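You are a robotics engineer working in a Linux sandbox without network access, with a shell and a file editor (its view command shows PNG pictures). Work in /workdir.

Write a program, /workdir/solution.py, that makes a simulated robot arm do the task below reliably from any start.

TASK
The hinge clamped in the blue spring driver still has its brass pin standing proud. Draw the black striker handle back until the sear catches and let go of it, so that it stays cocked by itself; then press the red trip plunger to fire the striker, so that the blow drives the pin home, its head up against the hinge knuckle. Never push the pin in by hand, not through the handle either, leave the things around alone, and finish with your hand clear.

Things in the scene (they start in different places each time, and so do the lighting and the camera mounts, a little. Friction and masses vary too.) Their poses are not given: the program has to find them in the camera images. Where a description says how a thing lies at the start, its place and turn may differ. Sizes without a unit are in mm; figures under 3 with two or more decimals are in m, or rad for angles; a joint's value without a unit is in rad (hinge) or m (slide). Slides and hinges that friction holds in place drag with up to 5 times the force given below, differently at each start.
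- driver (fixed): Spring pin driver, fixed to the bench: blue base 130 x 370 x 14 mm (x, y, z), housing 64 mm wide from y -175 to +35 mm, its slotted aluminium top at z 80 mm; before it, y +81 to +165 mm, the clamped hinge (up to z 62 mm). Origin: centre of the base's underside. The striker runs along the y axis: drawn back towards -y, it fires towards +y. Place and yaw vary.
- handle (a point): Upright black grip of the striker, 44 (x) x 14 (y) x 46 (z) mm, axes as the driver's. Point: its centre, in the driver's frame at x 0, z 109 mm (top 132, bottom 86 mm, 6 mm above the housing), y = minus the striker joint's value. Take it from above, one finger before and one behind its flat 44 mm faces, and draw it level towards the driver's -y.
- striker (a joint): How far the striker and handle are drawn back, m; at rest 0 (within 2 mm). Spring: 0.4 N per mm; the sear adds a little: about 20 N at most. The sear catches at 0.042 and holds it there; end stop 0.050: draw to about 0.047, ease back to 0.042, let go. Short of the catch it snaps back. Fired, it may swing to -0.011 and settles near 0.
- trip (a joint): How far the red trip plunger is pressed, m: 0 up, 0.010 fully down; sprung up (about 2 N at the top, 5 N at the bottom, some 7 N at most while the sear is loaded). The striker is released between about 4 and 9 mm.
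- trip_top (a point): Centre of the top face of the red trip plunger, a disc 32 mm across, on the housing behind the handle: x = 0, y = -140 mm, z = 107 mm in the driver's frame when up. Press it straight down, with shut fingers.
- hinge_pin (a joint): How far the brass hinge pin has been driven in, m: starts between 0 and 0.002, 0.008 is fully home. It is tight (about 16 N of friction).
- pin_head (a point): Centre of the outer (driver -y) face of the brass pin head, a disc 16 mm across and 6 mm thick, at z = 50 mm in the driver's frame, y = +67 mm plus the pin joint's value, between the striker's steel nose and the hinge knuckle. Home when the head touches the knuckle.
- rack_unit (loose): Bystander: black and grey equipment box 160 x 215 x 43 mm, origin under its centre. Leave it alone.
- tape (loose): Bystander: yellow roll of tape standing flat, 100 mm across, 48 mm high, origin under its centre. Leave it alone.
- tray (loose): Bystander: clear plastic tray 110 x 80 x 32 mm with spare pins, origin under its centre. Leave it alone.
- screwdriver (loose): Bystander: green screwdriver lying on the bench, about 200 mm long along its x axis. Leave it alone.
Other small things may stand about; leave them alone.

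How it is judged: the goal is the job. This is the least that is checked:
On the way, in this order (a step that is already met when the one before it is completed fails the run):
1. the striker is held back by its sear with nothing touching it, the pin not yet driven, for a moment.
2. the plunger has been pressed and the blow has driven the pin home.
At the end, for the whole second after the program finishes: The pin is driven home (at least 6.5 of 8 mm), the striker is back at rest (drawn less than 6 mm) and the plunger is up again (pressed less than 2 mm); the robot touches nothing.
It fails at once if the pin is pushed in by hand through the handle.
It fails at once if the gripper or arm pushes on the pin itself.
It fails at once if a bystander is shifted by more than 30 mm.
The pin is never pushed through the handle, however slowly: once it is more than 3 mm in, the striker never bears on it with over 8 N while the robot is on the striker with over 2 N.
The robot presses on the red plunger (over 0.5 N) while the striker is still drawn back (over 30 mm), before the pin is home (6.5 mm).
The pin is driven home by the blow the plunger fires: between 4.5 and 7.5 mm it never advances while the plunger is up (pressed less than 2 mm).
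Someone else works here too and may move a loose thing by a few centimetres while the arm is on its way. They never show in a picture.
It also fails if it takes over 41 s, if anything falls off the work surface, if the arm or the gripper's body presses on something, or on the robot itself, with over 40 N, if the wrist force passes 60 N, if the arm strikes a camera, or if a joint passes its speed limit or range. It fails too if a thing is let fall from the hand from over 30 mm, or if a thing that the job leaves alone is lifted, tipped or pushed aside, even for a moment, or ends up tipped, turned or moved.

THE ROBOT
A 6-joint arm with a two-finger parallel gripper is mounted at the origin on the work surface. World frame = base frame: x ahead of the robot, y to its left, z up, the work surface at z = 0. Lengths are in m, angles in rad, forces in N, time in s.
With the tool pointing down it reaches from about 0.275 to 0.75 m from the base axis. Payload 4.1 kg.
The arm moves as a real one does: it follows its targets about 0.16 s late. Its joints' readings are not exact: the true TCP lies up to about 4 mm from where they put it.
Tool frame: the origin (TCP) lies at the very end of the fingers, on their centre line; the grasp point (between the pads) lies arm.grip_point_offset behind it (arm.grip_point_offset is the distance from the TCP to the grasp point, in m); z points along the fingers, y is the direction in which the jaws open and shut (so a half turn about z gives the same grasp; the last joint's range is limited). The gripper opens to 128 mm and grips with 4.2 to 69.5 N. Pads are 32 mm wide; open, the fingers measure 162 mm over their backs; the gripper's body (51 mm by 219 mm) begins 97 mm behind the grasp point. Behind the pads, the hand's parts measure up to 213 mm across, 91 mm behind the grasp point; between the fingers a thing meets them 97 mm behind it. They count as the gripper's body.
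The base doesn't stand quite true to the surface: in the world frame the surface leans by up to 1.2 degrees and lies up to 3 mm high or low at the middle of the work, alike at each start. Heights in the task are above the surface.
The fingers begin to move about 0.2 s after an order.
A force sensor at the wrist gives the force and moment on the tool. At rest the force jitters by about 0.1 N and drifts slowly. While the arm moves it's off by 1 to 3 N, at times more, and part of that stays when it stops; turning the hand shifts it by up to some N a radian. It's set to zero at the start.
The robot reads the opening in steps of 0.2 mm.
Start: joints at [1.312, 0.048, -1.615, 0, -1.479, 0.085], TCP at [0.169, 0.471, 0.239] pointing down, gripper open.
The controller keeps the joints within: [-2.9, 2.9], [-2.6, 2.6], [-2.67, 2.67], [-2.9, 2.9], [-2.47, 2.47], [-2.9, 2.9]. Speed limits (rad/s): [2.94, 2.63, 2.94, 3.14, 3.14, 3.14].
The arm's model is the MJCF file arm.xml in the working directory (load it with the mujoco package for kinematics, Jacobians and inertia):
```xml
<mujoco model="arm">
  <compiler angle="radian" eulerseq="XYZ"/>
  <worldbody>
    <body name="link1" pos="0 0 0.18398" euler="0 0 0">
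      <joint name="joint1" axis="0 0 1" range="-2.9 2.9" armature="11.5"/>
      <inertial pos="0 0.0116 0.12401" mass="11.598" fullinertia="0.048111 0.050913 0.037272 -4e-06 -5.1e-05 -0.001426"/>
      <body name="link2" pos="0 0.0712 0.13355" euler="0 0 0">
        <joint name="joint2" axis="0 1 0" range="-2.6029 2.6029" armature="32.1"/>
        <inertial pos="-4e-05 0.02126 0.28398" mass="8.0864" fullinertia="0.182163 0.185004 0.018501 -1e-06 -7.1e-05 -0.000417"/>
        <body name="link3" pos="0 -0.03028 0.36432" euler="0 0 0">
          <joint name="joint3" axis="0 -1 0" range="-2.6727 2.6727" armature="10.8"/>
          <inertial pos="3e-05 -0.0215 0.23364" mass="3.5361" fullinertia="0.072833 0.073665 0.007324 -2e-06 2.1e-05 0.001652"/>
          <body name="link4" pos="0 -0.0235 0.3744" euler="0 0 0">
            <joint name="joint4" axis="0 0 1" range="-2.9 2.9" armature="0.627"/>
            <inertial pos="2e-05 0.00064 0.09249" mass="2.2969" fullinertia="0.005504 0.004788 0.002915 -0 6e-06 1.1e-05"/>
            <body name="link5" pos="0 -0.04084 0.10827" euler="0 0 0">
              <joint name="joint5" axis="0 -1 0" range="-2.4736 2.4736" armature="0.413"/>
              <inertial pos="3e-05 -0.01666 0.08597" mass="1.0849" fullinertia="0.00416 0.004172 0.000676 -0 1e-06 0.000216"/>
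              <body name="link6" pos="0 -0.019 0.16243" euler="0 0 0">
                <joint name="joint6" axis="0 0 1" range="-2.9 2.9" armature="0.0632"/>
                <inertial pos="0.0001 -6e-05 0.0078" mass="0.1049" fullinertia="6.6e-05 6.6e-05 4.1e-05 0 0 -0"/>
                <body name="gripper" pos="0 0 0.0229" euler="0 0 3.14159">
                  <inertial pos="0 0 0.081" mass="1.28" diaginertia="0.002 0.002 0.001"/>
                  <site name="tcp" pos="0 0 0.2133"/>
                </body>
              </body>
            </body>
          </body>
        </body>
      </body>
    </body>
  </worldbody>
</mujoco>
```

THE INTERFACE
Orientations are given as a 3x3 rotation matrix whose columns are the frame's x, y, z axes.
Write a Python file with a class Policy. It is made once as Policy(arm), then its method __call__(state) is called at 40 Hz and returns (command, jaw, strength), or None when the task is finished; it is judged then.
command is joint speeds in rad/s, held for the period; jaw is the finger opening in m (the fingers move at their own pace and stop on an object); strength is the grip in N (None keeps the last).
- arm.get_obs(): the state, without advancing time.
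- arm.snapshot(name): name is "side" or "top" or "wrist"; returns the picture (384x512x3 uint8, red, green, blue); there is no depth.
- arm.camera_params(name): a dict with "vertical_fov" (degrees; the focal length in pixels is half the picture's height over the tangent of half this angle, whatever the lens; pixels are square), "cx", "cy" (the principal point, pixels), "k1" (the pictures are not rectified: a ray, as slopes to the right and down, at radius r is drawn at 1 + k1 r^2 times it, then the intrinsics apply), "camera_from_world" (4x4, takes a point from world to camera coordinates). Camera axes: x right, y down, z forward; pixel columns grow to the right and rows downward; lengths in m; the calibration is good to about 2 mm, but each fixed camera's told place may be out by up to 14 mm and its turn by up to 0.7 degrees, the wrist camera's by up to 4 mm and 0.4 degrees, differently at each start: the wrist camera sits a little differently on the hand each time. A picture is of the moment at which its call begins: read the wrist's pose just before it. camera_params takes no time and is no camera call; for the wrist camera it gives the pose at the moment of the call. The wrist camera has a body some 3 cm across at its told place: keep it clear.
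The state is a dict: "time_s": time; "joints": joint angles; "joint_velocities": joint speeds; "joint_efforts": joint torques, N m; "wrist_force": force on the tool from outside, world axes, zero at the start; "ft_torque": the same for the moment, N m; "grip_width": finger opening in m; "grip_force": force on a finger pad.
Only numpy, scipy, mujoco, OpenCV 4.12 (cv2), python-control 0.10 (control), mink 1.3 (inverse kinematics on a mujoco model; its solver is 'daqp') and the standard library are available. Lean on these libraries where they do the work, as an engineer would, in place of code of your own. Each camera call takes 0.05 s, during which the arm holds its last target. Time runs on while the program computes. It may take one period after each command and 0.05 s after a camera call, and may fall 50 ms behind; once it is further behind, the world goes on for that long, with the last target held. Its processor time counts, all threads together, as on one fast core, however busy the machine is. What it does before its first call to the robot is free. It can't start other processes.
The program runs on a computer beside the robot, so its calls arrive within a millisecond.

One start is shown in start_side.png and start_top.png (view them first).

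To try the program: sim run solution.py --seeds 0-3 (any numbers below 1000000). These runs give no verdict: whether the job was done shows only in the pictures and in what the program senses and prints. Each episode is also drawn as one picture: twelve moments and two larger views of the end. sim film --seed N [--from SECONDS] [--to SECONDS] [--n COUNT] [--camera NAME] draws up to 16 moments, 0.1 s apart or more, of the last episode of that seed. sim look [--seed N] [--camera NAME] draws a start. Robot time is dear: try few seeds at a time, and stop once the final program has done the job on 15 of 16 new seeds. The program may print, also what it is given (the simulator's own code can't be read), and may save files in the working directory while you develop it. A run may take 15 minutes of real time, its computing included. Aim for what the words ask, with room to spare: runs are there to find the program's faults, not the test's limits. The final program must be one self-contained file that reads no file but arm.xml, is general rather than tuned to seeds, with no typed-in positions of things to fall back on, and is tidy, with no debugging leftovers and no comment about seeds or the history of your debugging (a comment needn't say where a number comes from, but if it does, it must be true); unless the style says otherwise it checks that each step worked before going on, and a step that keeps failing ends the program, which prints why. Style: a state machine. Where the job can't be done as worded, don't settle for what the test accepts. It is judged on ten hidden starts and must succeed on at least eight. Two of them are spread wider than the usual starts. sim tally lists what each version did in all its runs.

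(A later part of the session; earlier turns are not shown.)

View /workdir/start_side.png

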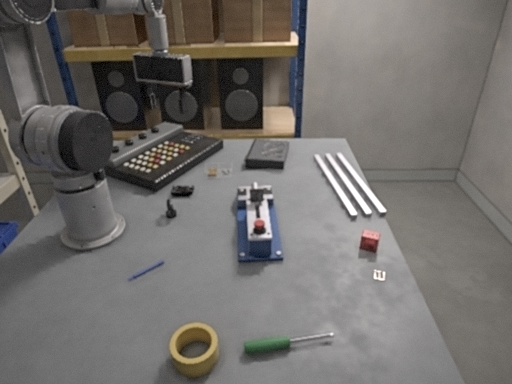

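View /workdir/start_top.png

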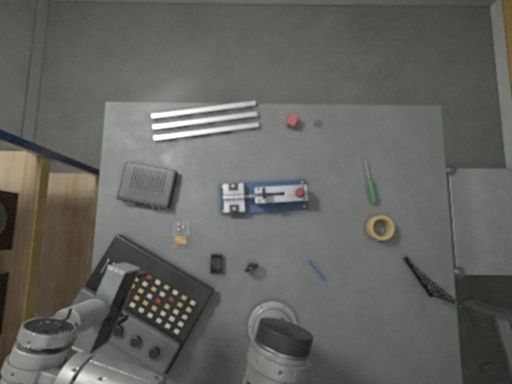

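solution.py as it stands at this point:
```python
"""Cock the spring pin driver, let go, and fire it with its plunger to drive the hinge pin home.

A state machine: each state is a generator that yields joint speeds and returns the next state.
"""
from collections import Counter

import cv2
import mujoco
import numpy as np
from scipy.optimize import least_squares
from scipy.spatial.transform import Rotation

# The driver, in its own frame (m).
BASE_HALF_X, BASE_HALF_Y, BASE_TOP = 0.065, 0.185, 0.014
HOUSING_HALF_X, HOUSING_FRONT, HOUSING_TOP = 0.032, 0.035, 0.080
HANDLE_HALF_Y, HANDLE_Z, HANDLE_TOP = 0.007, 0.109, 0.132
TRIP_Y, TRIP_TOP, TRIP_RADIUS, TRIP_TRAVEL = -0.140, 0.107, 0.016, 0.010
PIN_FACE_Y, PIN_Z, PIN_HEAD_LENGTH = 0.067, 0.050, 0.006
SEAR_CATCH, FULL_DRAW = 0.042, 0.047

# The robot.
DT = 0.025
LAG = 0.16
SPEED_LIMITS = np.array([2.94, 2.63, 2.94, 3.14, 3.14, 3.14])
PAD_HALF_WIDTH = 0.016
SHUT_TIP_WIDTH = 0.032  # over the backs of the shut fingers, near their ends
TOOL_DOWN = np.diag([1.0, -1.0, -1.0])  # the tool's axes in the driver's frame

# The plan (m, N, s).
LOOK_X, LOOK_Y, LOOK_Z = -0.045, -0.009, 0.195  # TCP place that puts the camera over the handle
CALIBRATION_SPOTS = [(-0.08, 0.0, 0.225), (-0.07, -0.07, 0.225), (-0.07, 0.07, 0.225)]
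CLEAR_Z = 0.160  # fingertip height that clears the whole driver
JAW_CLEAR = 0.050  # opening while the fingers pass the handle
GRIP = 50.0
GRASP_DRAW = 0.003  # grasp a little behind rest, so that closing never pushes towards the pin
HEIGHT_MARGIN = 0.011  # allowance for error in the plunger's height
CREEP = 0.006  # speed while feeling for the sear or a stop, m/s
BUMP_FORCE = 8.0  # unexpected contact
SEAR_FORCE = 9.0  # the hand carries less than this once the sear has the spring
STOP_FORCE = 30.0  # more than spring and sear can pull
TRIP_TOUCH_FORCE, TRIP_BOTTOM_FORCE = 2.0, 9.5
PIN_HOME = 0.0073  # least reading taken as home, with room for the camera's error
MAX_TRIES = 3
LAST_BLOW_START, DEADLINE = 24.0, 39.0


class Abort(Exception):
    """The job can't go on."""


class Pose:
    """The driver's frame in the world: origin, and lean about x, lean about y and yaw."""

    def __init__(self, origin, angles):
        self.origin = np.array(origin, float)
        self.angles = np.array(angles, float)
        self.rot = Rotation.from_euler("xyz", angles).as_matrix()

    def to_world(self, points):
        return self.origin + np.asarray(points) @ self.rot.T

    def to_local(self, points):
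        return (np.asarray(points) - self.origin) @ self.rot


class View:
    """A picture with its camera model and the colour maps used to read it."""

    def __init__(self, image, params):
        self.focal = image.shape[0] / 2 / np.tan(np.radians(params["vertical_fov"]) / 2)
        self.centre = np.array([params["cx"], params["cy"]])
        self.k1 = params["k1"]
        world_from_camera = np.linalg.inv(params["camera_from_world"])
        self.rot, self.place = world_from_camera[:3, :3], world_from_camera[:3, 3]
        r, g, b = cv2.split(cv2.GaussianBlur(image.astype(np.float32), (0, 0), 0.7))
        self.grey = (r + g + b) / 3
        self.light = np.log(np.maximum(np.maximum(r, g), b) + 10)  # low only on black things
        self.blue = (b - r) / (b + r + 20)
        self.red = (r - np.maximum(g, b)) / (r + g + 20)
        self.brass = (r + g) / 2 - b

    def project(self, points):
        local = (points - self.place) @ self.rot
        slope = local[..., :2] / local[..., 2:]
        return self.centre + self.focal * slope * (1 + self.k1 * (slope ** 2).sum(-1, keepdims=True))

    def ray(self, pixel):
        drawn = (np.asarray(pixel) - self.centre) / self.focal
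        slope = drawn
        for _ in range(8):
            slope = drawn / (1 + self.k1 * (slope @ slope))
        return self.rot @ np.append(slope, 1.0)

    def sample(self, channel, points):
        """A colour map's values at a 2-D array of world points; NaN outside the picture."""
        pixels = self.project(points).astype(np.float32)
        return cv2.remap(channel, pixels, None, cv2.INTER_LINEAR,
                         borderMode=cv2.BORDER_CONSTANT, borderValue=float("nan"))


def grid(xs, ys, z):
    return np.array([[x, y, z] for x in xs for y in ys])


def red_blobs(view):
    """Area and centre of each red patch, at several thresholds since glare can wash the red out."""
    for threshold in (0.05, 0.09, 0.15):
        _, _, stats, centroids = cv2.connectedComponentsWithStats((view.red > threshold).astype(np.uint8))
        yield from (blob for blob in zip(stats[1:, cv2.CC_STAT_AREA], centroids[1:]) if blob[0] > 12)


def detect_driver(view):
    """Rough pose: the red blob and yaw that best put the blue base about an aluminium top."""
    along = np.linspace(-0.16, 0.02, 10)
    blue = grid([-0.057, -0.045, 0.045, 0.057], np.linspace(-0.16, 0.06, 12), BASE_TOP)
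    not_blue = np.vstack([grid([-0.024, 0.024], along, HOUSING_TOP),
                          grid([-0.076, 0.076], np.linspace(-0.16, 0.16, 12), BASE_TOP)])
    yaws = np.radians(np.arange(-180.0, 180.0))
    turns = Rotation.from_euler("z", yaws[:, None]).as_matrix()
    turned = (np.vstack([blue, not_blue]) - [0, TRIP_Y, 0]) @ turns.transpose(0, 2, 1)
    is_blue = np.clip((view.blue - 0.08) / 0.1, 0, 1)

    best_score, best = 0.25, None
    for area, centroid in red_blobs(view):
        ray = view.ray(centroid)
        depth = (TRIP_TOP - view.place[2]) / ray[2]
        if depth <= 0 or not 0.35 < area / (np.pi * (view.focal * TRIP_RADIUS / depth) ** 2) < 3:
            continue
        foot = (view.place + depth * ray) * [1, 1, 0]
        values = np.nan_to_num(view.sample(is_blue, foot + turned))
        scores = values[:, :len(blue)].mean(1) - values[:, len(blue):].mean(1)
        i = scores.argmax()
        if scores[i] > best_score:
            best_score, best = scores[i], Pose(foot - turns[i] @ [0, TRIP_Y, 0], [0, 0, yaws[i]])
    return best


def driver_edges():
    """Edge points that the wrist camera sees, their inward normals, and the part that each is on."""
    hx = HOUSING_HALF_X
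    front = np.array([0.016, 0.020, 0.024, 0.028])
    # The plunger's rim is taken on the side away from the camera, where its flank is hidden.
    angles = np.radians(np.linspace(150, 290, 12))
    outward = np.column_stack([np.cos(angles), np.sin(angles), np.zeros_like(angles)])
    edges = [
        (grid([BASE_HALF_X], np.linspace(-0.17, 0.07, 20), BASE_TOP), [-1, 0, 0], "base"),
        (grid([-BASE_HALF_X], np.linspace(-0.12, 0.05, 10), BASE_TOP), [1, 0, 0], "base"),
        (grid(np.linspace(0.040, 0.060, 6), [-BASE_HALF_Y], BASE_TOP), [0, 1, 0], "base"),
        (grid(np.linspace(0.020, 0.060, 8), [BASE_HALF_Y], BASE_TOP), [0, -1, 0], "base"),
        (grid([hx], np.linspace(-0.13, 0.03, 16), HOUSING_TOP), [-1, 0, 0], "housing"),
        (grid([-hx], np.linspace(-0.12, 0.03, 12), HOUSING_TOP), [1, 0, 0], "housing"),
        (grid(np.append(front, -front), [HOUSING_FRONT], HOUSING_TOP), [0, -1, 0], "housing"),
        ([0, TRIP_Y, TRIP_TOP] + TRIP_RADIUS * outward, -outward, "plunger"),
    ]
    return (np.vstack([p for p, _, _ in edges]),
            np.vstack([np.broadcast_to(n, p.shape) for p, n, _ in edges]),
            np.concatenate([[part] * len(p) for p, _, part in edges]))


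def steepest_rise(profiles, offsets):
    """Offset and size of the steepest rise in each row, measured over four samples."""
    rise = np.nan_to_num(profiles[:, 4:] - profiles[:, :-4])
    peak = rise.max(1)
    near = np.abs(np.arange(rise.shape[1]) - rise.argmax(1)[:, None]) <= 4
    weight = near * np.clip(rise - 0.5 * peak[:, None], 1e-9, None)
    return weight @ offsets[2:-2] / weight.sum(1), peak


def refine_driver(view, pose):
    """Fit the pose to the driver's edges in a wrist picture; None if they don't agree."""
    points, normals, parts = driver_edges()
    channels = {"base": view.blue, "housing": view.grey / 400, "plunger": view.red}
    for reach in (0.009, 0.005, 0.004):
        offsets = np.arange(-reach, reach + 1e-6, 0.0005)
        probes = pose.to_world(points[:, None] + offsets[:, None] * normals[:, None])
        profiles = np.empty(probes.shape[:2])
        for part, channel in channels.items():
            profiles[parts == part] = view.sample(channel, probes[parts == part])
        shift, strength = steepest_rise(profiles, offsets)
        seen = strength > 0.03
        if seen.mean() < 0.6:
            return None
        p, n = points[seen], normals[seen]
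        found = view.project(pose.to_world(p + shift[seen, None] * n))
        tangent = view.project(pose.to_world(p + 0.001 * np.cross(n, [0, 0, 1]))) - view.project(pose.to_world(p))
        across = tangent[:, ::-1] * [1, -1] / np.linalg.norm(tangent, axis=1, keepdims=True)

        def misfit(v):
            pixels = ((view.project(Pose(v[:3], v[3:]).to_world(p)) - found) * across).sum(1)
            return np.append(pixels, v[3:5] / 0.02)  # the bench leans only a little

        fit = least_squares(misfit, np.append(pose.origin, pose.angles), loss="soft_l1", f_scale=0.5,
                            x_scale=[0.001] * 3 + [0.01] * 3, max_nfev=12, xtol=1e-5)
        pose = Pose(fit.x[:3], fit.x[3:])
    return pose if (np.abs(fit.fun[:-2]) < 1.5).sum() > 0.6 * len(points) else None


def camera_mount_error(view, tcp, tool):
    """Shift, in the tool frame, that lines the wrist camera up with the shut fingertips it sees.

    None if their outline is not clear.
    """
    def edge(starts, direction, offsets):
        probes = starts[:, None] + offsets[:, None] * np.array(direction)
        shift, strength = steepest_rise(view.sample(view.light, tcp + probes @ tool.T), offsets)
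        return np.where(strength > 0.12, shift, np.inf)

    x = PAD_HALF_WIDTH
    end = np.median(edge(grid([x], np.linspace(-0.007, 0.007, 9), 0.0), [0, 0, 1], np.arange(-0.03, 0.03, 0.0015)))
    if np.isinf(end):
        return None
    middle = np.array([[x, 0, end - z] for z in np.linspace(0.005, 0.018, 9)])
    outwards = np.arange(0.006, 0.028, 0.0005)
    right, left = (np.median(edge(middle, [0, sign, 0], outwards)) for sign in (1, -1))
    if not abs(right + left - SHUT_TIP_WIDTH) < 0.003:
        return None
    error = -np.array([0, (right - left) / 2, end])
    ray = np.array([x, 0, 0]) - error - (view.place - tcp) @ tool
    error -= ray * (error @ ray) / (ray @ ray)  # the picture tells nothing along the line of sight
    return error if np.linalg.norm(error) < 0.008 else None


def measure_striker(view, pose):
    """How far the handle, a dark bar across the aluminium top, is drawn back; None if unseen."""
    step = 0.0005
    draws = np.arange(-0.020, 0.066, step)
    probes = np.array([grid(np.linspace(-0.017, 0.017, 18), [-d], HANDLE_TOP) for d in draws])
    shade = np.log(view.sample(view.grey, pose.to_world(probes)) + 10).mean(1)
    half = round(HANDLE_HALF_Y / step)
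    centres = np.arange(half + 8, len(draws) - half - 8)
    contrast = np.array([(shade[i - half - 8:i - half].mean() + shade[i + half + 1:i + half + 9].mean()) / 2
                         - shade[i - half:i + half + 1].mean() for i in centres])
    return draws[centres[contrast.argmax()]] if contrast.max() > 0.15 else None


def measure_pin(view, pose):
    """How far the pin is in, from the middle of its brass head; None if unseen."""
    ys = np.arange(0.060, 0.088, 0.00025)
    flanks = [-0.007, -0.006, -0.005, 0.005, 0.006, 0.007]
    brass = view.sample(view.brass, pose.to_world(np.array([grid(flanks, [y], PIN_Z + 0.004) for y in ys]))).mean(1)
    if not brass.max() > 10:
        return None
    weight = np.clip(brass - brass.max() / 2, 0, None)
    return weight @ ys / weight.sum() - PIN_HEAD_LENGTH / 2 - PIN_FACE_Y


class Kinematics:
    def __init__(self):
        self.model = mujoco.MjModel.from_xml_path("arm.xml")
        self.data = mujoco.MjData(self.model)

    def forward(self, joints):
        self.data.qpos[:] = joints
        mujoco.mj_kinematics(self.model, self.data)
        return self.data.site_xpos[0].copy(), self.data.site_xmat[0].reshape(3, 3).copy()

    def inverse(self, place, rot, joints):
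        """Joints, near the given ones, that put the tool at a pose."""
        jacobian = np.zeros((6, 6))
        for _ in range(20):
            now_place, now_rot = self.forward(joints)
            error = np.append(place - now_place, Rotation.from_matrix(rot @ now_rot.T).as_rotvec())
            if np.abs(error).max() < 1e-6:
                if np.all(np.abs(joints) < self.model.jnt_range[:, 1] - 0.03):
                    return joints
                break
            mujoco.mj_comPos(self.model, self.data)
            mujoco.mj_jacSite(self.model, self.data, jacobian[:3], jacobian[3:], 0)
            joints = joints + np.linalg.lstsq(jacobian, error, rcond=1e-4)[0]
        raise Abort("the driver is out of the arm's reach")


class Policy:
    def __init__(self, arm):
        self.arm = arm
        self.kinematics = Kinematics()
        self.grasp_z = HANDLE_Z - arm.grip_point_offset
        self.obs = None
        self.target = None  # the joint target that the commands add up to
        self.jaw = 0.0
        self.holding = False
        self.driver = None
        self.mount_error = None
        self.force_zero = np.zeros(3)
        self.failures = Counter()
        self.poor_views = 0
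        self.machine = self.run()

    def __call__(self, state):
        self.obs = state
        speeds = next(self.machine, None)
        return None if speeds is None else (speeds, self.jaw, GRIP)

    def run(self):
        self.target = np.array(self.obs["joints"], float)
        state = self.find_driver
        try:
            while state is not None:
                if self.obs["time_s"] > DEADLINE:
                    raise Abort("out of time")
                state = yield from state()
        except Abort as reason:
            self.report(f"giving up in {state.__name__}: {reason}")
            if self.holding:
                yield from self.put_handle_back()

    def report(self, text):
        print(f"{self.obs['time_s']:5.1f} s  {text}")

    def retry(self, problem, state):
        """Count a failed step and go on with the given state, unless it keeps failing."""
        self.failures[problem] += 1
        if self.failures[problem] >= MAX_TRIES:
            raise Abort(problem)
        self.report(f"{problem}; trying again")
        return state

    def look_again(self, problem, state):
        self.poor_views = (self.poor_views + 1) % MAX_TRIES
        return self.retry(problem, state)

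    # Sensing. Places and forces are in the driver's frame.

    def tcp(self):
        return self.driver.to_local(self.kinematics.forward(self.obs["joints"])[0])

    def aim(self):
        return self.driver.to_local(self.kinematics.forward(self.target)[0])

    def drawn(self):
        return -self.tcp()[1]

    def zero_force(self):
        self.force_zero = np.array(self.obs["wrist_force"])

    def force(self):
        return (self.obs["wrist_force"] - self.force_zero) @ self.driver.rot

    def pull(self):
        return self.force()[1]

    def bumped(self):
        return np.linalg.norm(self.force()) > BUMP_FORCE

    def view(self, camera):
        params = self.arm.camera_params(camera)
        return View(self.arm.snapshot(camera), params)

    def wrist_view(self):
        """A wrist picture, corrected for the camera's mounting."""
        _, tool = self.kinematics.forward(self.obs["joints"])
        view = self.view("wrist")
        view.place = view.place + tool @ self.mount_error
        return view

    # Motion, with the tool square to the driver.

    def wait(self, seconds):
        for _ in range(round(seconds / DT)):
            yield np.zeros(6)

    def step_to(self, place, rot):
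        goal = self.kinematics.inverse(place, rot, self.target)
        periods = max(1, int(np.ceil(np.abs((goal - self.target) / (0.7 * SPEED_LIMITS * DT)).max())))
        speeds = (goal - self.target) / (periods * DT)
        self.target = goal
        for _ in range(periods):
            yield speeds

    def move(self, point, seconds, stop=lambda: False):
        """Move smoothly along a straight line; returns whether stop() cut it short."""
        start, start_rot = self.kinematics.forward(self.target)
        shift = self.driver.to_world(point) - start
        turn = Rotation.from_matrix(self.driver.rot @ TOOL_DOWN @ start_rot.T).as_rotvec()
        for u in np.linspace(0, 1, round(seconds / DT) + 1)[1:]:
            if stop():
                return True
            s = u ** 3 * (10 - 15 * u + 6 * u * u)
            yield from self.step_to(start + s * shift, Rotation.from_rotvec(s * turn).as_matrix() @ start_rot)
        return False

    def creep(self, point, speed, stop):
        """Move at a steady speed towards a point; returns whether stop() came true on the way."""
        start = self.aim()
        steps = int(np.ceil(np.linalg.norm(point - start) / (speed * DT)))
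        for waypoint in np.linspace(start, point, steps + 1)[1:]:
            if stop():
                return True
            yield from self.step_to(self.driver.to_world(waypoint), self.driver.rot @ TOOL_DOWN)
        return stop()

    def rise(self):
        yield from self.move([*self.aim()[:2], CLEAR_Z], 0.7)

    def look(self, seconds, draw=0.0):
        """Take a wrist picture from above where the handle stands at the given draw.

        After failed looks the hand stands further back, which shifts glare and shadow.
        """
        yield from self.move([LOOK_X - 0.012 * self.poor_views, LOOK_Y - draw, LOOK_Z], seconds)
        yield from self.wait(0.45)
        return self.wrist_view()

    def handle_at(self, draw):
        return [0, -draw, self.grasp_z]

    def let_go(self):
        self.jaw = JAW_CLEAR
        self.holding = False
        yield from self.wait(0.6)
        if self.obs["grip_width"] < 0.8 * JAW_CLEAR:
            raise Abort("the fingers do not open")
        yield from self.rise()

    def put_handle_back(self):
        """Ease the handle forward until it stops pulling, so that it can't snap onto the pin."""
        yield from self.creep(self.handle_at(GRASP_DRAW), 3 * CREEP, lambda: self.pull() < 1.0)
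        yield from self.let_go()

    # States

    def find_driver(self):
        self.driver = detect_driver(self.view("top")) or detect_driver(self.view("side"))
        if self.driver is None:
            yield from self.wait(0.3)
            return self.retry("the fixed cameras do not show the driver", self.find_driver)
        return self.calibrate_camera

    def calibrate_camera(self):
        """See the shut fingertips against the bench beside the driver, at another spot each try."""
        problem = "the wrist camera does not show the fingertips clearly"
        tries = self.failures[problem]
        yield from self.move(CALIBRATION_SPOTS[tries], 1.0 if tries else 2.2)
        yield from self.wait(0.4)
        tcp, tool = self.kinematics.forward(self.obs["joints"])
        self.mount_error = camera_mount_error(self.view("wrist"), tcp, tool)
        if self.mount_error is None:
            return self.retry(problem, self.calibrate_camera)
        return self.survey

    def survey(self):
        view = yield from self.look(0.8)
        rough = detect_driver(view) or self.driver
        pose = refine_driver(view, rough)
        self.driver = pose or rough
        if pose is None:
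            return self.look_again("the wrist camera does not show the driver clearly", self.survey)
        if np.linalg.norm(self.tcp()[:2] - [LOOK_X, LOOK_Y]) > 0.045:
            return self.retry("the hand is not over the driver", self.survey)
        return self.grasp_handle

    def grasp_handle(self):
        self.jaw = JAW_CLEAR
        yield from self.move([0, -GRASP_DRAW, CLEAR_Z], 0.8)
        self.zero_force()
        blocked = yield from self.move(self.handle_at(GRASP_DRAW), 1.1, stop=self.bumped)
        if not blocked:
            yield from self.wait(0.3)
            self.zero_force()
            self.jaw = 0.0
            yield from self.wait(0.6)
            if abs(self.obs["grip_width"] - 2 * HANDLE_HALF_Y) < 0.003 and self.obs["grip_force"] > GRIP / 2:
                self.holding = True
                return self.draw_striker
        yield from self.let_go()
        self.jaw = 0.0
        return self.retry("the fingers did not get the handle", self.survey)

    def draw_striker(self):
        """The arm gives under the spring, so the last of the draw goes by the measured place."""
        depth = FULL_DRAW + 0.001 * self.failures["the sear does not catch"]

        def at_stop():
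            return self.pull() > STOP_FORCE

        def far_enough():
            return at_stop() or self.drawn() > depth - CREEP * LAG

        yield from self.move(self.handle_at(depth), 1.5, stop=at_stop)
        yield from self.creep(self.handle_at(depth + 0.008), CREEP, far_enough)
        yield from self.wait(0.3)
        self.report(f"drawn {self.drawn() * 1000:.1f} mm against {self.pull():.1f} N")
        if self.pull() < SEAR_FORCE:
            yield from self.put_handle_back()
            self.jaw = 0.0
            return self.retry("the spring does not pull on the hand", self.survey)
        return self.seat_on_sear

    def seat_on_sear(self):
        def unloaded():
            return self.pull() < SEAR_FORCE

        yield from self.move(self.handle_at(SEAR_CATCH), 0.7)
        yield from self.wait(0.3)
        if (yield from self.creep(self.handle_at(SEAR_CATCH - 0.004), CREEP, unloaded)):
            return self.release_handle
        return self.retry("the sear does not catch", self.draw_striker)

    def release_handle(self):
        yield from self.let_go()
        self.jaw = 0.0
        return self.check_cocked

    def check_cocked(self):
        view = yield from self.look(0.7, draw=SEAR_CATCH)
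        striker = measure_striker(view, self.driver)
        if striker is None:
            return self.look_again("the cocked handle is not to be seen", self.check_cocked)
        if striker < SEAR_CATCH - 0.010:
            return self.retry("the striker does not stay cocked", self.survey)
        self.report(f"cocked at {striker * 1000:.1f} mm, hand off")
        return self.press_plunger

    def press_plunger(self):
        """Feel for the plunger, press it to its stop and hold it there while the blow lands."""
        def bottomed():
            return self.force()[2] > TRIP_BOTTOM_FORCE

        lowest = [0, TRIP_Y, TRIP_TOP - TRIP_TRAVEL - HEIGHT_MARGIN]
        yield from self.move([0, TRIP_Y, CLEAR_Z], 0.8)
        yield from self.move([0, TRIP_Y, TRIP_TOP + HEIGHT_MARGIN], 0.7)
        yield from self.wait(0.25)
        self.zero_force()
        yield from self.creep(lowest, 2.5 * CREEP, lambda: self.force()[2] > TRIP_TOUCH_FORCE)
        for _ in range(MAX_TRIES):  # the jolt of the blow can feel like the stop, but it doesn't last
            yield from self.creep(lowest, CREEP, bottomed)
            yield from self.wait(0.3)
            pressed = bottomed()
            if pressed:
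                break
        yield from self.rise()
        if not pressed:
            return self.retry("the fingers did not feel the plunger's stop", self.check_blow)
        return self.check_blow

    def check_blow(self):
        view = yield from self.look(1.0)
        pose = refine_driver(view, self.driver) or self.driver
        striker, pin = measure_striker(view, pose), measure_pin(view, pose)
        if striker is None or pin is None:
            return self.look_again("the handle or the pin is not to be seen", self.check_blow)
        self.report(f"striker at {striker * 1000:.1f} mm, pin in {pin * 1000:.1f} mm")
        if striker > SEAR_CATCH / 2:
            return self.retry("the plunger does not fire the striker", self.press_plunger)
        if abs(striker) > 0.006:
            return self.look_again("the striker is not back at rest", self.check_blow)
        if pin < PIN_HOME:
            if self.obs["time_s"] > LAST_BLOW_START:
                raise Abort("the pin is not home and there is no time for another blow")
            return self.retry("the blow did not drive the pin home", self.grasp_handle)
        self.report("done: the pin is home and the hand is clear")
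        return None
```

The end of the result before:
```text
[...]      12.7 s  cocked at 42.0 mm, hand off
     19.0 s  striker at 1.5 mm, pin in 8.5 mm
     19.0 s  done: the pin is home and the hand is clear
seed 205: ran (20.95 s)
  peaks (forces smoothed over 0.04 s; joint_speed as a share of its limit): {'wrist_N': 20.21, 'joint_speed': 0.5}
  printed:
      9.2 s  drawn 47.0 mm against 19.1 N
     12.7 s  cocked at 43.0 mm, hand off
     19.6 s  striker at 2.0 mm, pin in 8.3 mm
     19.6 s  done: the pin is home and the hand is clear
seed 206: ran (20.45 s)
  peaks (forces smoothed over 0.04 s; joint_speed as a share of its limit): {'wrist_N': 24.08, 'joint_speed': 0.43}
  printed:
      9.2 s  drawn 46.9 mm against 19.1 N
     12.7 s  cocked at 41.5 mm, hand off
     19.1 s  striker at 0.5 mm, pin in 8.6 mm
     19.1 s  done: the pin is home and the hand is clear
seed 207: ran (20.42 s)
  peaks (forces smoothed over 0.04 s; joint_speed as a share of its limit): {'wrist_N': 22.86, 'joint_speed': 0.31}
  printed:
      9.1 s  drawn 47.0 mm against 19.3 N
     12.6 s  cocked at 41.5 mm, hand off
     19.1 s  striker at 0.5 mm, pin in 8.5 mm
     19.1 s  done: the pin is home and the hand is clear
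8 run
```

```bash
cd /workdir; sim run dev.py --seeds 202 | grep pkl
cat > t6.py <<'E'
import pickle,glob
from solution import *
def m2(view,pose):
    step = 0.0005
    draws = np.arange(-0.020, 0.066, step)
    probes = np.array([grid(np.linspace(-0.017, 0.017, 18), [-d], HANDLE_TOP) for d in draws])
    shade = view.sample(view.light, pose.to_world(probes)).mean(1)
    half=round(HANDLE_HALF_Y/step)
    rise=shade[6:]-shade[:-6]
    c=np.minimum(-rise[:-2*half],rise[2*half:])
    o=np.argmax(c);far=np.abs(np.arange(len(c))-o)>12
    return round(draws[o+3+half]*1e3,1),round(float(c.max()),2),round(float(c[far].max()),2),shade
ims=[]
for f in sorted(glob.glob('d/r*.pkl')):
    sh,L,o,a,me=pickle.load(open(f,'rb'));P=Pose(o,a);out=[]
    for c,im,p,ob,fk in sh:
        if c!='wrist' or not .18<P.to_local(fk[0])[2]<.21 or P.to_local(fk[0])[1]>.03:continue
        v=View(im,p)
        if me is not None:v.place=v.place+fk[1]@me
        r=refine_driver(v,P) or P;m=m2(v,r);out.append((round(float(measure_striker(v,r))*1e3,1),float(m[0]),*m[1:3]))
        if '14' in f:
            ims.append(cv2.resize(im[60:220,140:340,::-1],None,fx=2.5,fy=2.5,interpolation=cv2.INTER_CUBIC))
            if len(ims)==3:print(m[3][10:90].round(2))
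    print(f,out)
cv2.imwrite('m.png',np.hstack(ims[:3]))
E
python t6.py
```

View /workdir/m.png

```text
    d/r_14.pkl
d/r_10.pkl [(-0.5, 0.5, 0.5, 0.19), (-1.0, 0.0, 0.39, 0.2), (-1.0, 0.5, 0.21, 0.17)]
d/r_11.pkl [(0.0, 0.5, 0.36, 0.1), (41.0, 42.5, 0.38, 0.08), (0.0, 0.5, 0.45, 0.17)]
d/r_12.pkl [(-0.5, 0.0, 0.56, 0.09), (42.5, 43.0, 0.49, 0.04), (0.5, 1.0, 0.52, 0.07)]
d/r_13.pkl [(0.5, -0.5, 0.43, 0.12), (42.5, 41.0, 0.36, 0.12), (1.5, 0.5, 0.37, 0.13)]
[4.92 4.92 4.92 4.92 4.93 4.94 4.95 4.96 4.96 4.97 4.99 4.99 5.   5.
 4.99 4.99 5.   5.   5.01 4.97 4.89 4.82 4.84 5.   5.13 5.19 5.12 4.91
 4.68 4.48 4.41 4.43 4.46 4.5  4.54 4.58 4.61 4.64 4.64 4.59 4.48 4.32
 4.13 4.07 4.19 4.42 4.66 4.8  4.84 4.83 4.8  4.79 4.78 4.78 4.78 4.79
 4.79 4.8  4.8  4.8  4.81 4.81 4.82 4.82 4.83 4.84 4.84 4.84 4.85 4.85
 4.86 4.87 4.88 4.88 4.89 4.89 4.89 4.9  4.9  4.91]
d/r_14.pkl [(5.5, 0.5, 0.14, 0.12), (47.0, 42.5, 0.22, 0.04), (6.0, 1.0, 0.17, 0.15), (6.0, 1.5, 0.2, 0.12), (2.0, 1.5, 0.29, 0.08)]
d/r_2.pkl [(0.0, 0.0, 0.55, 0.08), (41.5, 42.0, 0.47, 0.05), (0.0, 0.5, 0.53, 0.07)]
d/r_3.pkl [(0.5, 0.0, 0.4, 0.19), (43.0, 41.5, 0.25, 0.04), (1.5, 0.0, 0.27, 0.09)]
d/r_4.pkl [(-0.5, 0.0, 0.45, 0.12), (41.5, 42.0, 0.41, 0.03), (0.0, 0.5, 0.41, 0.05)]
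d/r_5.pkl [(-1.0, 0.0, 0.25, 0.06), (41.5, 42.0, 0.22, 0.01), (0.0, 1.0, 0.24, 0.07)]
d/r_6.pkl [(1.0, 0.5, 0.43, 0.11), (43.0, 42.5, 0.39, 0.03), (1.5, 1.0, 0.43, 0.11)]
d/r_7.pkl [(0.5, 0.0, 0.52, 0.15), (42.5, 42.0, 0.51, 0.06), (1.5, 1.0, 0.52, 0.14)]
d/r_8.pkl [(-0.5, 0.0, 0.56, 0.08), (-0.5, 0.0, 0.55, 0.1), (-0.5, 0.0, 0.53, 0.09)]
d/r_9.pkl [(0.5, -0.5, 0.42, 0.12), (0.5, -0.5, 0.4, 0.12), (0.5, -0.5, 0.24, 0.12)]
```

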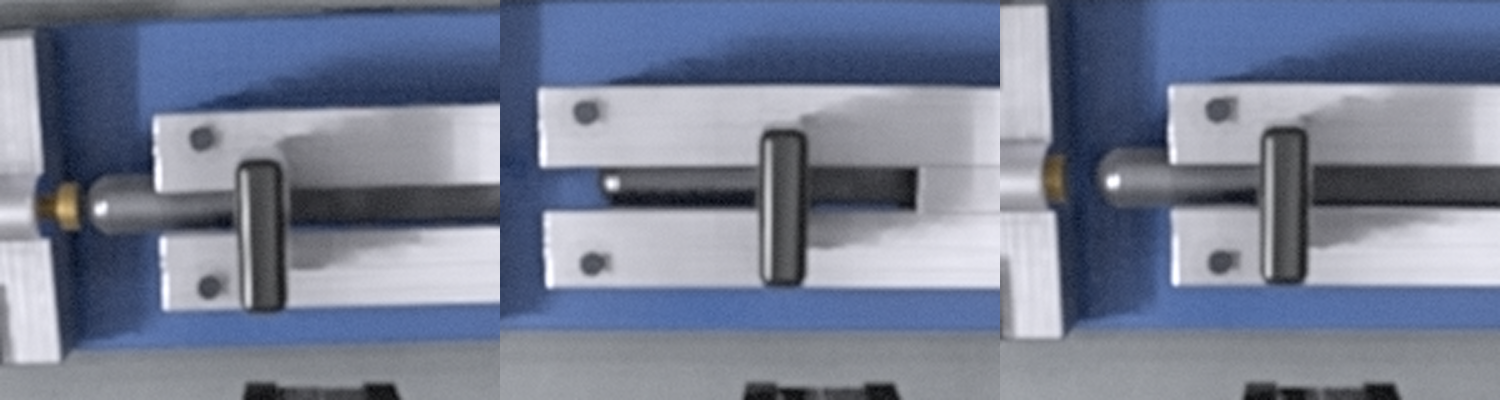

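```bash
cd /workdir; python - <<'E'
s=open('solution.py').read()
a=s.index('    shade = np.log(view.sample(view.grey, pose');b=s.index('def measure_pin')
s=s[:a]+'''    shade = np.nan_to_num(view.sample(view.light, pose.to_world(probes)))
    # Opening wipes out the narrow highlights on the handle's rounded edges.
    shade = cv2.morphologyEx(shade, cv2.MORPH_OPEN, np.ones((13, 1), np.uint8)).mean(1)
    half = round(HANDLE_HALF_Y / step)
    rise = shade[8:] - shade[:-8]
    contrast = np.minimum(-rise[:-2 * half], rise[2 * half:])
    return draws[contrast.argmax() + 4 + half] if contrast.max() > 0.08 else None


'''+s[b:]
open('solution.py','w').write(s)
t=open('t6.py').read()
t=t.replace("shade = view.sample(view.light, pose.to_world(probes)).mean(1)","shade = cv2.morphologyEx(view.sample(view.light, pose.to_world(probes)), cv2.MORPH_OPEN, np.ones((13, 1), np.uint8)).mean(1)").replace("shade[6:]-shade[:-6]","shade[8:]-shade[:-8]").replace("o+3+","o+4+").replace("if len(ims)==3","if 0")
open('t6.py','w').write(t)
E
python t6.py
```

```text
d/r_10.pkl [(0.0, 0.0, 0.42, 0.19), (0.0, 0.0, 0.43, 0.05), (0.0, 0.0, 0.22, 0.08)]
d/r_11.pkl [(0.0, 0.0, 0.31, 0.05), (42.0, 42.0, 0.41, 0.13), (0.5, 0.5, 0.47, 0.05)]
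d/r_12.pkl [(-0.5, -0.5, 0.49, 0.0), (42.5, 42.5, 0.48, 0.04), (0.5, 0.5, 0.48, 0.01)]
d/r_13.pkl [(-0.5, -0.5, 0.46, 0.14), (41.5, 41.5, 0.36, 0.15), (0.5, 0.5, 0.43, 0.16)]
d/r_14.pkl [(2.5, 2.5, 0.17, 0.05), (44.0, 44.0, 0.27, 0.05), (3.0, 3.0, 0.2, 0.05), (3.0, 3.0, 0.23, 0.06), (2.5, 2.5, 0.31, 0.06)]
d/r_2.pkl [(0.0, 0.0, 0.66, 0.02), (42.0, 42.0, 0.59, 0.06), (0.5, 0.5, 0.59, 0.03)]
d/r_3.pkl [(0.0, 0.0, 0.41, 0.1), (41.5, 41.5, 0.4, 0.03), (0.0, 0.0, 0.32, 0.04)]
d/r_4.pkl [(0.0, 0.0, 0.48, 0.02), (42.5, 42.5, 0.44, 0.02), (0.5, 0.5, 0.46, 0.0)]
d/r_5.pkl [(-1.0, -1.0, 0.27, 0.0), (42.0, 42.0, 0.24, 0.01), (0.5, 0.5, 0.26, 0.0)]
d/r_6.pkl [(0.0, 0.0, 0.4, 0.02), (43.0, 43.0, 0.39, 0.04), (2.0, 2.0, 0.41, 0.04)]
d/r_7.pkl [(0.5, 0.5, 0.56, 0.05), (42.0, 42.0, 0.6, 0.08), (1.0, 1.0, 0.63, 0.06)]
d/r_8.pkl [(-0.5, -0.5, 0.5, 0.0), (0.0, 0.0, 0.5, -0.0), (0.0, 0.0, 0.54, 0.0)]
d/r_9.pkl [(-0.5, -0.5, 0.46, 0.14), (-0.5, -0.5, 0.41, 0.16), (-0.5, -0.5, 0.26, 0.13)]
```

```bash
cd /workdir; sim run solution.py --seeds 300-307 | grep -v drawn, > a.txt; cat a.txt
```

```text
seed 300: ran (20.37 s)
  peaks (forces smoothed over 0.04 s; joint_speed as a share of its limit): {'wrist_N': 23.47, 'joint_speed': 0.42}
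  printed:
      9.1 s  drawn 47.0 mm against 19.3 N
     12.6 s  cocked at 41.5 mm, hand off
     19.0 s  striker at 0.5 mm, pin in 8.6 mm
     19.0 s  done: the pin is home and the hand is clear
seed 301: ran (20.47 s)
  peaks (forces smoothed over 0.04 s; joint_speed as a share of its limit): {'wrist_N': 30.6, 'joint_speed': 0.64}
  printed:
      9.2 s  drawn 46.9 mm against 18.9 N
     12.6 s  cocked at 41.5 mm, hand off
     19.1 s  striker at 0.5 mm, pin in 9.0 mm
     19.1 s  done: the pin is home and the hand is clear
seed 302: ran (20.37 s)
  peaks (forces smoothed over 0.04 s; joint_speed as a share of its limit): {'wrist_N': 22.57, 'joint_speed': 0.38}
  printed:
      9.2 s  drawn 46.9 mm against 19.7 N
     12.7 s  cocked at 41.5 mm, hand off
     19.0 s  striker at 0.0 mm, pin in 8.9 mm
     19.0 s  done: the pin is home and the hand is clear
seed 303: ran (20.42 s)
  peaks (forces smoothed over 0.04 s; joint_speed as a share of its limit): {'wrist_N': 24.04, 'joint_speed': 0.48}
  printed:
      9.1 s  drawn 47.0 mm against 19.5 N
     12.6 s  cocked at 41.5 mm, hand off
     19.1 s  striker at 0.5 mm, pin in 8.3 mm
     19.1 s  done: the pin is home and the hand is clear
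seed 304: ran (20.42 s)
  peaks (forces smoothed over 0.04 s; joint_speed as a share of its limit): {'wrist_N': 22.0, 'joint_speed': 0.39}
  printed:
      9.2 s  drawn 47.0 mm against 19.3 N
     12.6 s  cocked at 42.0 mm, hand off
     19.1 s  striker at 1.0 mm, pin in 8.2 mm
     19.1 s  done: the pin is home and the hand is clear
seed 305: ran (20.3 s)
  peaks (forces smoothed over 0.04 s; joint_speed as a share of its limit): {'wrist_N': 24.48, 'joint_speed': 0.38}
  printed:
      9.2 s  drawn 46.9 mm against 19.1 N
     12.7 s  cocked at 42.0 mm, hand off
     18.9 s  striker at 1.5 mm, pin in 8.5 mm
     18.9 s  done: the pin is home and the hand is clear
seed 306: ran (20.32 s)
  peaks (forces smoothed over 0.04 s; joint_speed as a share of its limit): {'wrist_N': 25.07, 'joint_speed': 0.51}
  printed:
      9.1 s  drawn 46.9 mm against 19.0 N
     12.6 s  cocked at 42.0 mm, hand off
     19.0 s  striker at 1.0 mm, pin in 8.4 mm
     19.0 s  done: the pin is home and the hand is clear
seed 307: ran (20.52 s)
  peaks (forces smoothed over 0.04 s; joint_speed as a share of its limit): {'wrist_N': 26.61, 'joint_speed': 0.44}
  printed:
      9.1 s  drawn 46.9 mm against 19.5 N
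     12.5 s  cocked at 40.5 mm, hand off
     19.2 s  striker at 0.0 mm, pin in 8.7 mm
     19.2 s  done: the pin is home and the hand is clear
8 run
```

```bash
cd /workdir; sim run solution.py --seeds 308-315 | grep -v drawn,; python - <<'E'
import cv2,glob,numpy as np
t=[];u=[]
for s in range(300,316):
    im=cv2.imread(glob.glob(f'pics/film_*_{s}.png')[0]);t.append(cv2.resize(im[700:960,60:560],(400,208)))
cv2.imwrite('m.png',np.vstack([np.hstack(t[i:i+4]) for i in range(0,16,4)]))
E
sim tally; sed -n '/^class Policy/,$p' solution.py
```

View /workdir/m.png

```text
seed 308: ran (20.45 s)
  peaks (forces smoothed over 0.04 s; joint_speed as a share of its limit): {'wrist_N': 26.57, 'joint_speed': 0.4}
  printed:
      9.1 s  drawn 47.0 mm against 18.9 N
     12.6 s  cocked at 41.0 mm, hand off
     19.1 s  striker at 0.5 mm, pin in 8.5 mm
     19.1 s  done: the pin is home and the hand is clear
seed 309: ran (20.62 s)
  peaks (forces smoothed over 0.04 s; joint_speed as a share of its limit): {'wrist_N': 24.04, 'joint_speed': 0.43}
  printed:
      9.1 s  drawn 46.9 mm against 18.9 N
     12.6 s  cocked at 42.5 mm, hand off
     19.3 s  striker at 1.0 mm, pin in 8.3 mm
     19.3 s  done: the pin is home and the hand is clear
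seed 310: ran (20.3 s)
  peaks (forces smoothed over 0.04 s; joint_speed as a share of its limit): {'wrist_N': 24.72, 'joint_speed': 0.31}
  printed:
      9.1 s  drawn 46.9 mm against 19.4 N
     12.5 s  cocked at 41.5 mm, hand off
     18.9 s  striker at 0.5 mm, pin in 8.7 mm
     18.9 s  done: the pin is home and the hand is clear
seed 311: ran (20.35 s)
  peaks (forces smoothed over 0.04 s; joint_speed as a share of its limit): {'wrist_N': 20.2, 'joint_speed': 0.31}
  printed:
      9.3 s  drawn 46.9 mm against 19.0 N
     12.7 s  cocked at 41.5 mm, hand off
     19.0 s  striker at 1.0 mm, pin in 8.6 mm
     19.0 s  done: the pin is home and the hand is clear
seed 312: ran (20.55 s)
  peaks (forces smoothed over 0.04 s; joint_speed as a share of its limit): {'wrist_N': 19.5, 'joint_speed': 0.45}
  printed:
      9.2 s  drawn 47.0 mm against 19.3 N
     12.7 s  cocked at 42.5 mm, hand off
     19.2 s  striker at 0.5 mm, pin in 8.5 mm
     19.2 s  done: the pin is home and the hand is clear
seed 313: ran (20.5 s)
  peaks (forces smoothed over 0.04 s; joint_speed as a share of its limit): {'wrist_N': 27.47, 'joint_speed': 0.32}
  printed:
      9.1 s  drawn 46.9 mm against 19.2 N
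     12.6 s  cocked at 41.5 mm, hand off
     19.1 s  striker at 0.5 mm, pin in 8.7 mm
     19.1 s  done: the pin is home and the hand is clear
seed 314: ran (20.5 s)
  peaks (forces smoothed over 0.04 s; joint_speed as a share of its limit): {'wrist_N': 22.11, 'joint_speed': 0.29}
  printed:
      9.0 s  drawn 46.9 mm against 18.9 N
     12.5 s  cocked at 42.0 mm, hand off
     19.1 s  striker at 1.0 mm, pin in 8.4 mm
     19.1 s  done: the pin is home and the hand is clear
seed 315: ran (20.32 s)
  peaks (forces smoothed over 0.04 s; joint_speed as a share of its limit): {'wrist_N': 24.65, 'joint_speed': 0.34}
  printed:
      9.1 s  drawn 46.9 mm against 18.7 N
     12.6 s  cocked at 42.0 mm, hand off
     19.0 s  striker at 1.0 mm, pin in 8.7 mm
     19.0 s  done: the pin is home and the hand is clear
8 run
version 1, probe.py: 1 runs, on seeds 0; peak wrist force 0 N, highest fall 0 mm, largest shift of a thing to be left alone 0 mm
version 2, probe.py: 2 runs, on seeds 1-2; peak wrist force 1 N, highest fall 0 mm, largest shift of a thing to be left alone 0 mm
version 3, dev.py: 2 runs, on seeds 3-4; peak wrist force 23 N, highest fall 0 mm, largest shift of a thing to be left alone 0 mm
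version 4, dev.py: 4 runs, on seeds 10-13; peak wrist force 24 N, highest fall 0 mm, largest shift of a thing to be left alone 0 mm
version 5, f1.py: 1 runs, on seeds 20; peak wrist force 21 N, highest fall 0 mm, largest shift of a thing to be left alone 0 mm
version 6, f2.py: 1 runs, on seeds 21; peak wrist force 20 N, highest fall 0 mm, largest shift of a thing to be left alone 0 mm
version 7, solution.py: 8 runs, on seeds 100-107; peak wrist force 28 N, highest fall 0 mm, largest shift of a thing to be left alone 0 mm
version 8, dev.py: 3 runs, on seeds 102,104-105; peak wrist force 1 N, highest fall 0 mm, largest shift of a thing to be left alone 0 mm
version 9, dev.py: 4 runs, on seeds 102,104-105,202; peak wrist force 24 N, highest fall 0 mm, largest shift of a thing to be left alone 0 mm
version 10, solution.py: 8 runs, on seeds 200-207; peak wrist force 25 N, highest fall 0 mm, largest shift of a thing to be left alone 0 mm
version 11, solution.py as it stands: 16 runs, on seeds 300-315; peak wrist force 31 N, highest fall 0 mm, largest shift of a thing to be left alone 0 mm
class Policy:
    def __init__(self, arm):
        self.arm = arm
        self.kinematics = Kinematics()
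        self.grasp_z = HANDLE_Z - arm.grip_point_offset
        self.obs = None
        self.target = None  # the joint target that the commands add up to
        self.jaw = 0.0
        self.holding = False
        self.driver = None
        self.mount_error = None
        self.force_zero = np.zeros(3)
        self.failures = Counter()
        self.poor_views = 0
        self.machine = self.run()

    def __call__(self, state):
        self.obs = state
        speeds = next(self.machine, None)
        return None if speeds is None else (speeds, self.jaw, GRIP)

    def run(self):
        self.target = np.array(self.obs["joints"], float)
        state = self.find_driver
        try:
            while state is not None:
                if self.obs["time_s"] > DEADLINE:
                    raise Abort("out of time")
                state = yield from state()
        except Abort as reason:
            self.report(f"giving up in {state.__name__}: {reason}")
            if self.holding:
                yield from self.put_handle_back()

    def report(self, text):
        print(f"{self.obs['time_s']:5.1f} s  {text}")

    def retry(self, problem, state):
        """Count a failed step and go on with the given state, unless it keeps failing."""
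        self.failures[problem] += 1
        if self.failures[problem] >= MAX_TRIES:
            raise Abort(problem)
        self.report(f"{problem}; trying again")
        return state

    def look_again(self, problem, state):
        self.poor_views = (self.poor_views + 1) % MAX_TRIES
        return self.retry(problem, state)

    # Sensing. Places and forces are in the driver's frame.

    def tcp(self):
        return self.driver.to_local(self.kinematics.forward(self.obs["joints"])[0])

    def aim(self):
        return self.driver.to_local(self.kinematics.forward(self.target)[0])

    def drawn(self):
        return -self.tcp()[1]

    def zero_force(self):
        self.force_zero = np.array(self.obs["wrist_force"])

    def force(self):
        return (self.obs["wrist_force"] - self.force_zero) @ self.driver.rot

    def pull(self):
        return self.force()[1]

    def bumped(self):
        return np.linalg.norm(self.force()) > BUMP_FORCE

    def view(self, camera):
        params = self.arm.camera_params(camera)
        return View(self.arm.snapshot(camera), params)

    def wrist_view(self):
        """A wrist picture, corrected for the camera's mounting."""
        _, tool = self.kinematics.forward(self.obs["joints"])
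        view = self.view("wrist")
        view.place = view.place + tool @ self.mount_error
        return view

    # Motion, with the tool square to the driver.

    def wait(self, seconds):
        for _ in range(round(seconds / DT)):
            yield np.zeros(6)

    def step_to(self, place, rot):
        goal = self.kinematics.inverse(place, rot, self.target)
        periods = max(1, int(np.ceil(np.abs((goal - self.target) / (0.7 * SPEED_LIMITS * DT)).max())))
        speeds = (goal - self.target) / (periods * DT)
        self.target = goal
        for _ in range(periods):
            yield speeds

    def move(self, point, seconds, stop=lambda: False):
        """Move smoothly along a straight line; returns whether stop() cut it short."""
        start, start_rot = self.kinematics.forward(self.target)
        shift = self.driver.to_world(point) - start
        turn = Rotation.from_matrix(self.driver.rot @ TOOL_DOWN @ start_rot.T).as_rotvec()
        for u in np.linspace(0, 1, round(seconds / DT) + 1)[1:]:
            if stop():
                return True
            s = u ** 3 * (10 - 15 * u + 6 * u * u)
            yield from self.step_to(start + s * shift, Rotation.from_rotvec(s * turn).as_matrix() @ start_rot)
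        return False

    def creep(self, point, speed, stop):
        """Move at a steady speed towards a point; returns whether stop() came true on the way."""
        start = self.aim()
        steps = int(np.ceil(np.linalg.norm(point - start) / (speed * DT)))
        for waypoint in np.linspace(start, point, steps + 1)[1:]:
            if stop():
                return True
            yield from self.step_to(self.driver.to_world(waypoint), self.driver.rot @ TOOL_DOWN)
        return stop()

    def rise(self):
        yield from self.move([*self.aim()[:2], CLEAR_Z], 0.7)

    def look(self, seconds, draw=0.0):
        """Take a wrist picture from above where the handle stands at the given draw.

        After failed looks the hand stands further back, which shifts glare and shadow.
        """
        yield from self.move([LOOK_X - 0.012 * self.poor_views, LOOK_Y - draw, LOOK_Z], seconds)
        yield from self.wait(0.45)
        return self.wrist_view()

    def handle_at(self, draw):
        return [0, -draw, self.grasp_z]

    def let_go(self):
        self.jaw = JAW_CLEAR
        self.holding = False
        yield from self.wait(0.6)
        if self.obs["grip_width"] < 0.8 * JAW_CLEAR:
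            raise Abort("the fingers do not open")
        yield from self.rise()

    def put_handle_back(self):
        """Ease the handle forward until it stops pulling, so that it can't snap onto the pin."""
        yield from self.creep(self.handle_at(GRASP_DRAW), 3 * CREEP, lambda: self.pull() < 1.0)
        yield from self.let_go()

    # States

    def find_driver(self):
        self.driver = detect_driver(self.view("top")) or detect_driver(self.view("side"))
        if self.driver is None:
            yield from self.wait(0.3)
            return self.retry("the fixed cameras do not show the driver", self.find_driver)
        return self.calibrate_camera

    def calibrate_camera(self):
        """See the shut fingertips against the bench beside the driver, at another spot each try."""
        problem = "the wrist camera does not show the fingertips clearly"
        tries = self.failures[problem]
        yield from self.move(CALIBRATION_SPOTS[tries], 1.0 if tries else 2.2)
        yield from self.wait(0.4)
        tcp, tool = self.kinematics.forward(self.obs["joints"])
        self.mount_error = camera_mount_error(self.view("wrist"), tcp, tool)
        if self.mount_error is None:
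            return self.retry(problem, self.calibrate_camera)
        return self.survey

    def survey(self):
        view = yield from self.look(0.8)
        rough = detect_driver(view) or self.driver
        pose = refine_driver(view, rough)
        self.driver = pose or rough
        if pose is None:
            return self.look_again("the wrist camera does not show the driver clearly", self.survey)
        if np.linalg.norm(self.tcp()[:2] - [LOOK_X, LOOK_Y]) > 0.045:
            return self.retry("the hand is not over the driver", self.survey)
        return self.grasp_handle

    def grasp_handle(self):
        self.jaw = JAW_CLEAR
        yield from self.move([0, -GRASP_DRAW, CLEAR_Z], 0.8)
        self.zero_force()
        blocked = yield from self.move(self.handle_at(GRASP_DRAW), 1.1, stop=self.bumped)
        if not blocked:
            yield from self.wait(0.3)
            self.zero_force()
            self.jaw = 0.0
            yield from self.wait(0.6)
            if abs(self.obs["grip_width"] - 2 * HANDLE_HALF_Y) < 0.003 and self.obs["grip_force"] > GRIP / 2:
                self.holding = True
                return self.draw_striker
        yield from self.let_go()
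        self.jaw = 0.0
        return self.retry("the fingers did not get the handle", self.survey)

    def draw_striker(self):
        """The arm gives under the spring, so the last of the draw goes by the measured place."""
        depth = FULL_DRAW + 0.001 * self.failures["the sear does not catch"]

        def at_stop():
            return self.pull() > STOP_FORCE

        def far_enough():
            return at_stop() or self.drawn() > depth - CREEP * LAG

        yield from self.move(self.handle_at(depth), 1.5, stop=at_stop)
        yield from self.creep(self.handle_at(depth + 0.008), CREEP, far_enough)
        yield from self.wait(0.3)
        self.report(f"drawn {self.drawn() * 1000:.1f} mm against {self.pull():.1f} N")
        if self.pull() < SEAR_FORCE:
            yield from self.put_handle_back()
            self.jaw = 0.0
            return self.retry("the spring does not pull on the hand", self.survey)
        return self.seat_on_sear

    def seat_on_sear(self):
        def unloaded():
            return self.pull() < SEAR_FORCE

        yield from self.move(self.handle_at(SEAR_CATCH), 0.7)
        yield from self.wait(0.3)
        if (yield from self.creep(self.handle_at(SEAR_CATCH - 0.004), CREEP, unloaded)):
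            return self.release_handle
        return self.retry("the sear does not catch", self.draw_striker)

    def release_handle(self):
        yield from self.let_go()
        self.jaw = 0.0
        return self.check_cocked

    def check_cocked(self):
        view = yield from self.look(0.7, draw=SEAR_CATCH)
        striker = measure_striker(view, self.driver)
        if striker is None:
            return self.look_again("the cocked handle is not to be seen", self.check_cocked)
        if striker < SEAR_CATCH - 0.010:
            return self.retry("the striker does not stay cocked", self.survey)
        self.report(f"cocked at {striker * 1000:.1f} mm, hand off")
        return self.press_plunger

    def press_plunger(self):
        """Feel for the plunger, press it to its stop and hold it there while the blow lands."""
        def bottomed():
            return self.force()[2] > TRIP_BOTTOM_FORCE

        lowest = [0, TRIP_Y, TRIP_TOP - TRIP_TRAVEL - HEIGHT_MARGIN]
        yield from self.move([0, TRIP_Y, CLEAR_Z], 0.8)
        yield from self.move([0, TRIP_Y, TRIP_TOP + HEIGHT_MARGIN], 0.7)
        yield from self.wait(0.25)
        self.zero_force()
        yield from self.creep(lowest, 2.5 * CREEP, lambda: self.force()[2] > TRIP_TOUCH_FORCE)
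        for _ in range(MAX_TRIES):  # the jolt of the blow can feel like the stop, but it doesn't last
            yield from self.creep(lowest, CREEP, bottomed)
            yield from self.wait(0.3)
            pressed = bottomed()
            if pressed:
                break
        yield from self.rise()
        if not pressed:
            return self.retry("the fingers did not feel the plunger's stop", self.check_blow)
        return self.check_blow

    def check_blow(self):
        view = yield from self.look(1.0)
        pose = refine_driver(view, self.driver) or self.driver
        striker, pin = measure_striker(view, pose), measure_pin(view, pose)
        if striker is None or pin is None:
            return self.look_again("the handle or the pin is not to be seen", self.check_blow)
        self.report(f"striker at {striker * 1000:.1f} mm, pin in {pin * 1000:.1f} mm")
        if striker > SEAR_CATCH / 2:
            return self.retry("the plunger does not fire the striker", self.press_plunger)
        if abs(striker) > 0.006:
            return self.look_again("the striker is not back at rest", self.check_blow)
        if pin < PIN_HOME:
            if self.obs["time_s"] > LAST_BLOW_START:
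                raise Abort("the pin is not home and there is no time for another blow")
            return self.retry("the blow did not drive the pin home", self.grasp_handle)
        self.report("done: the pin is home and the hand is clear")
        return None
```

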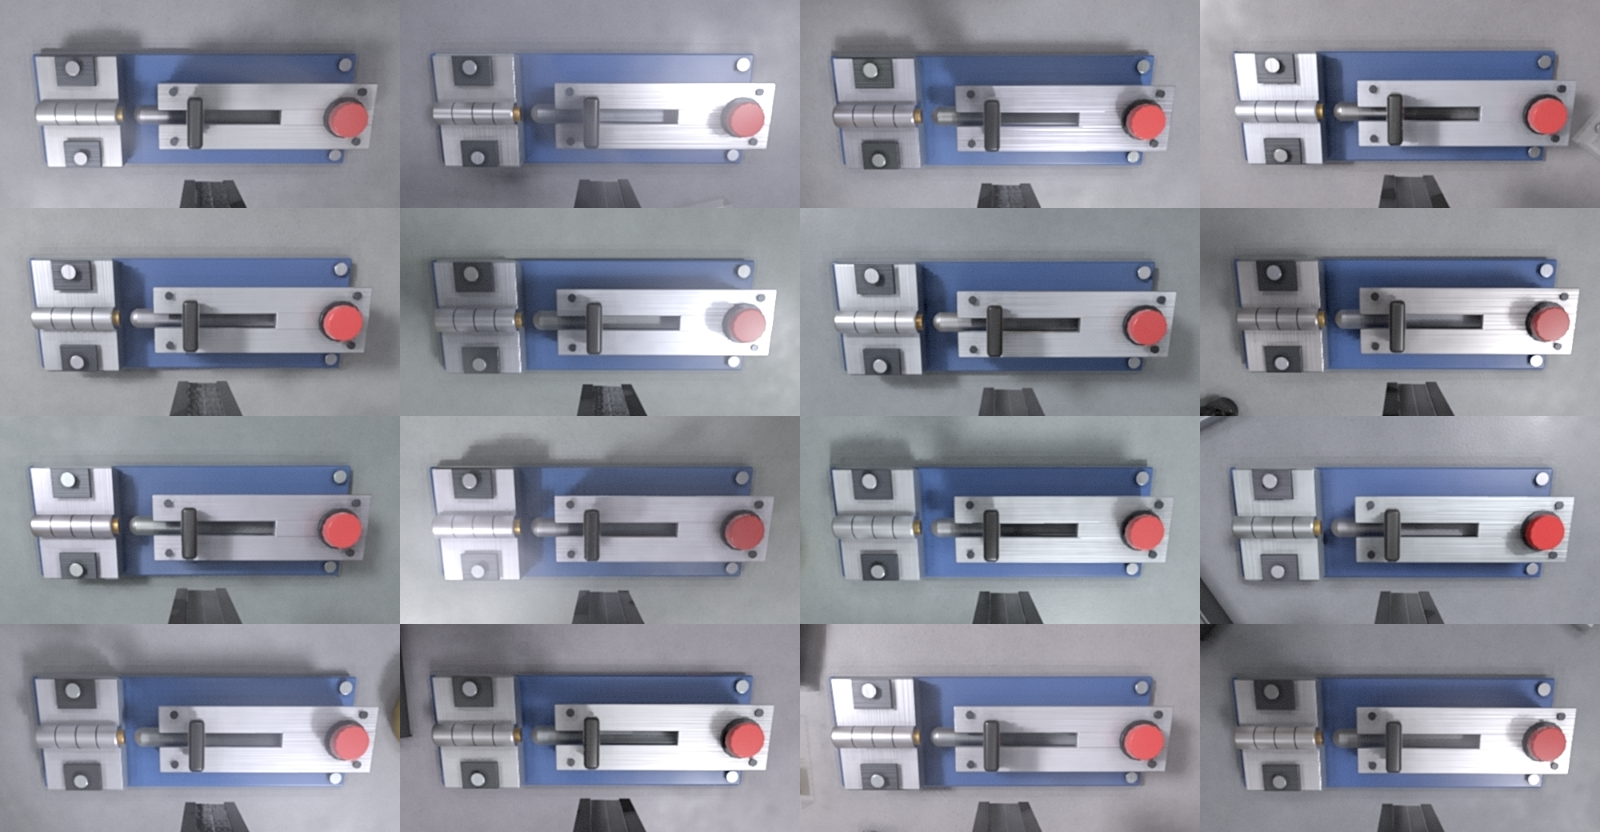

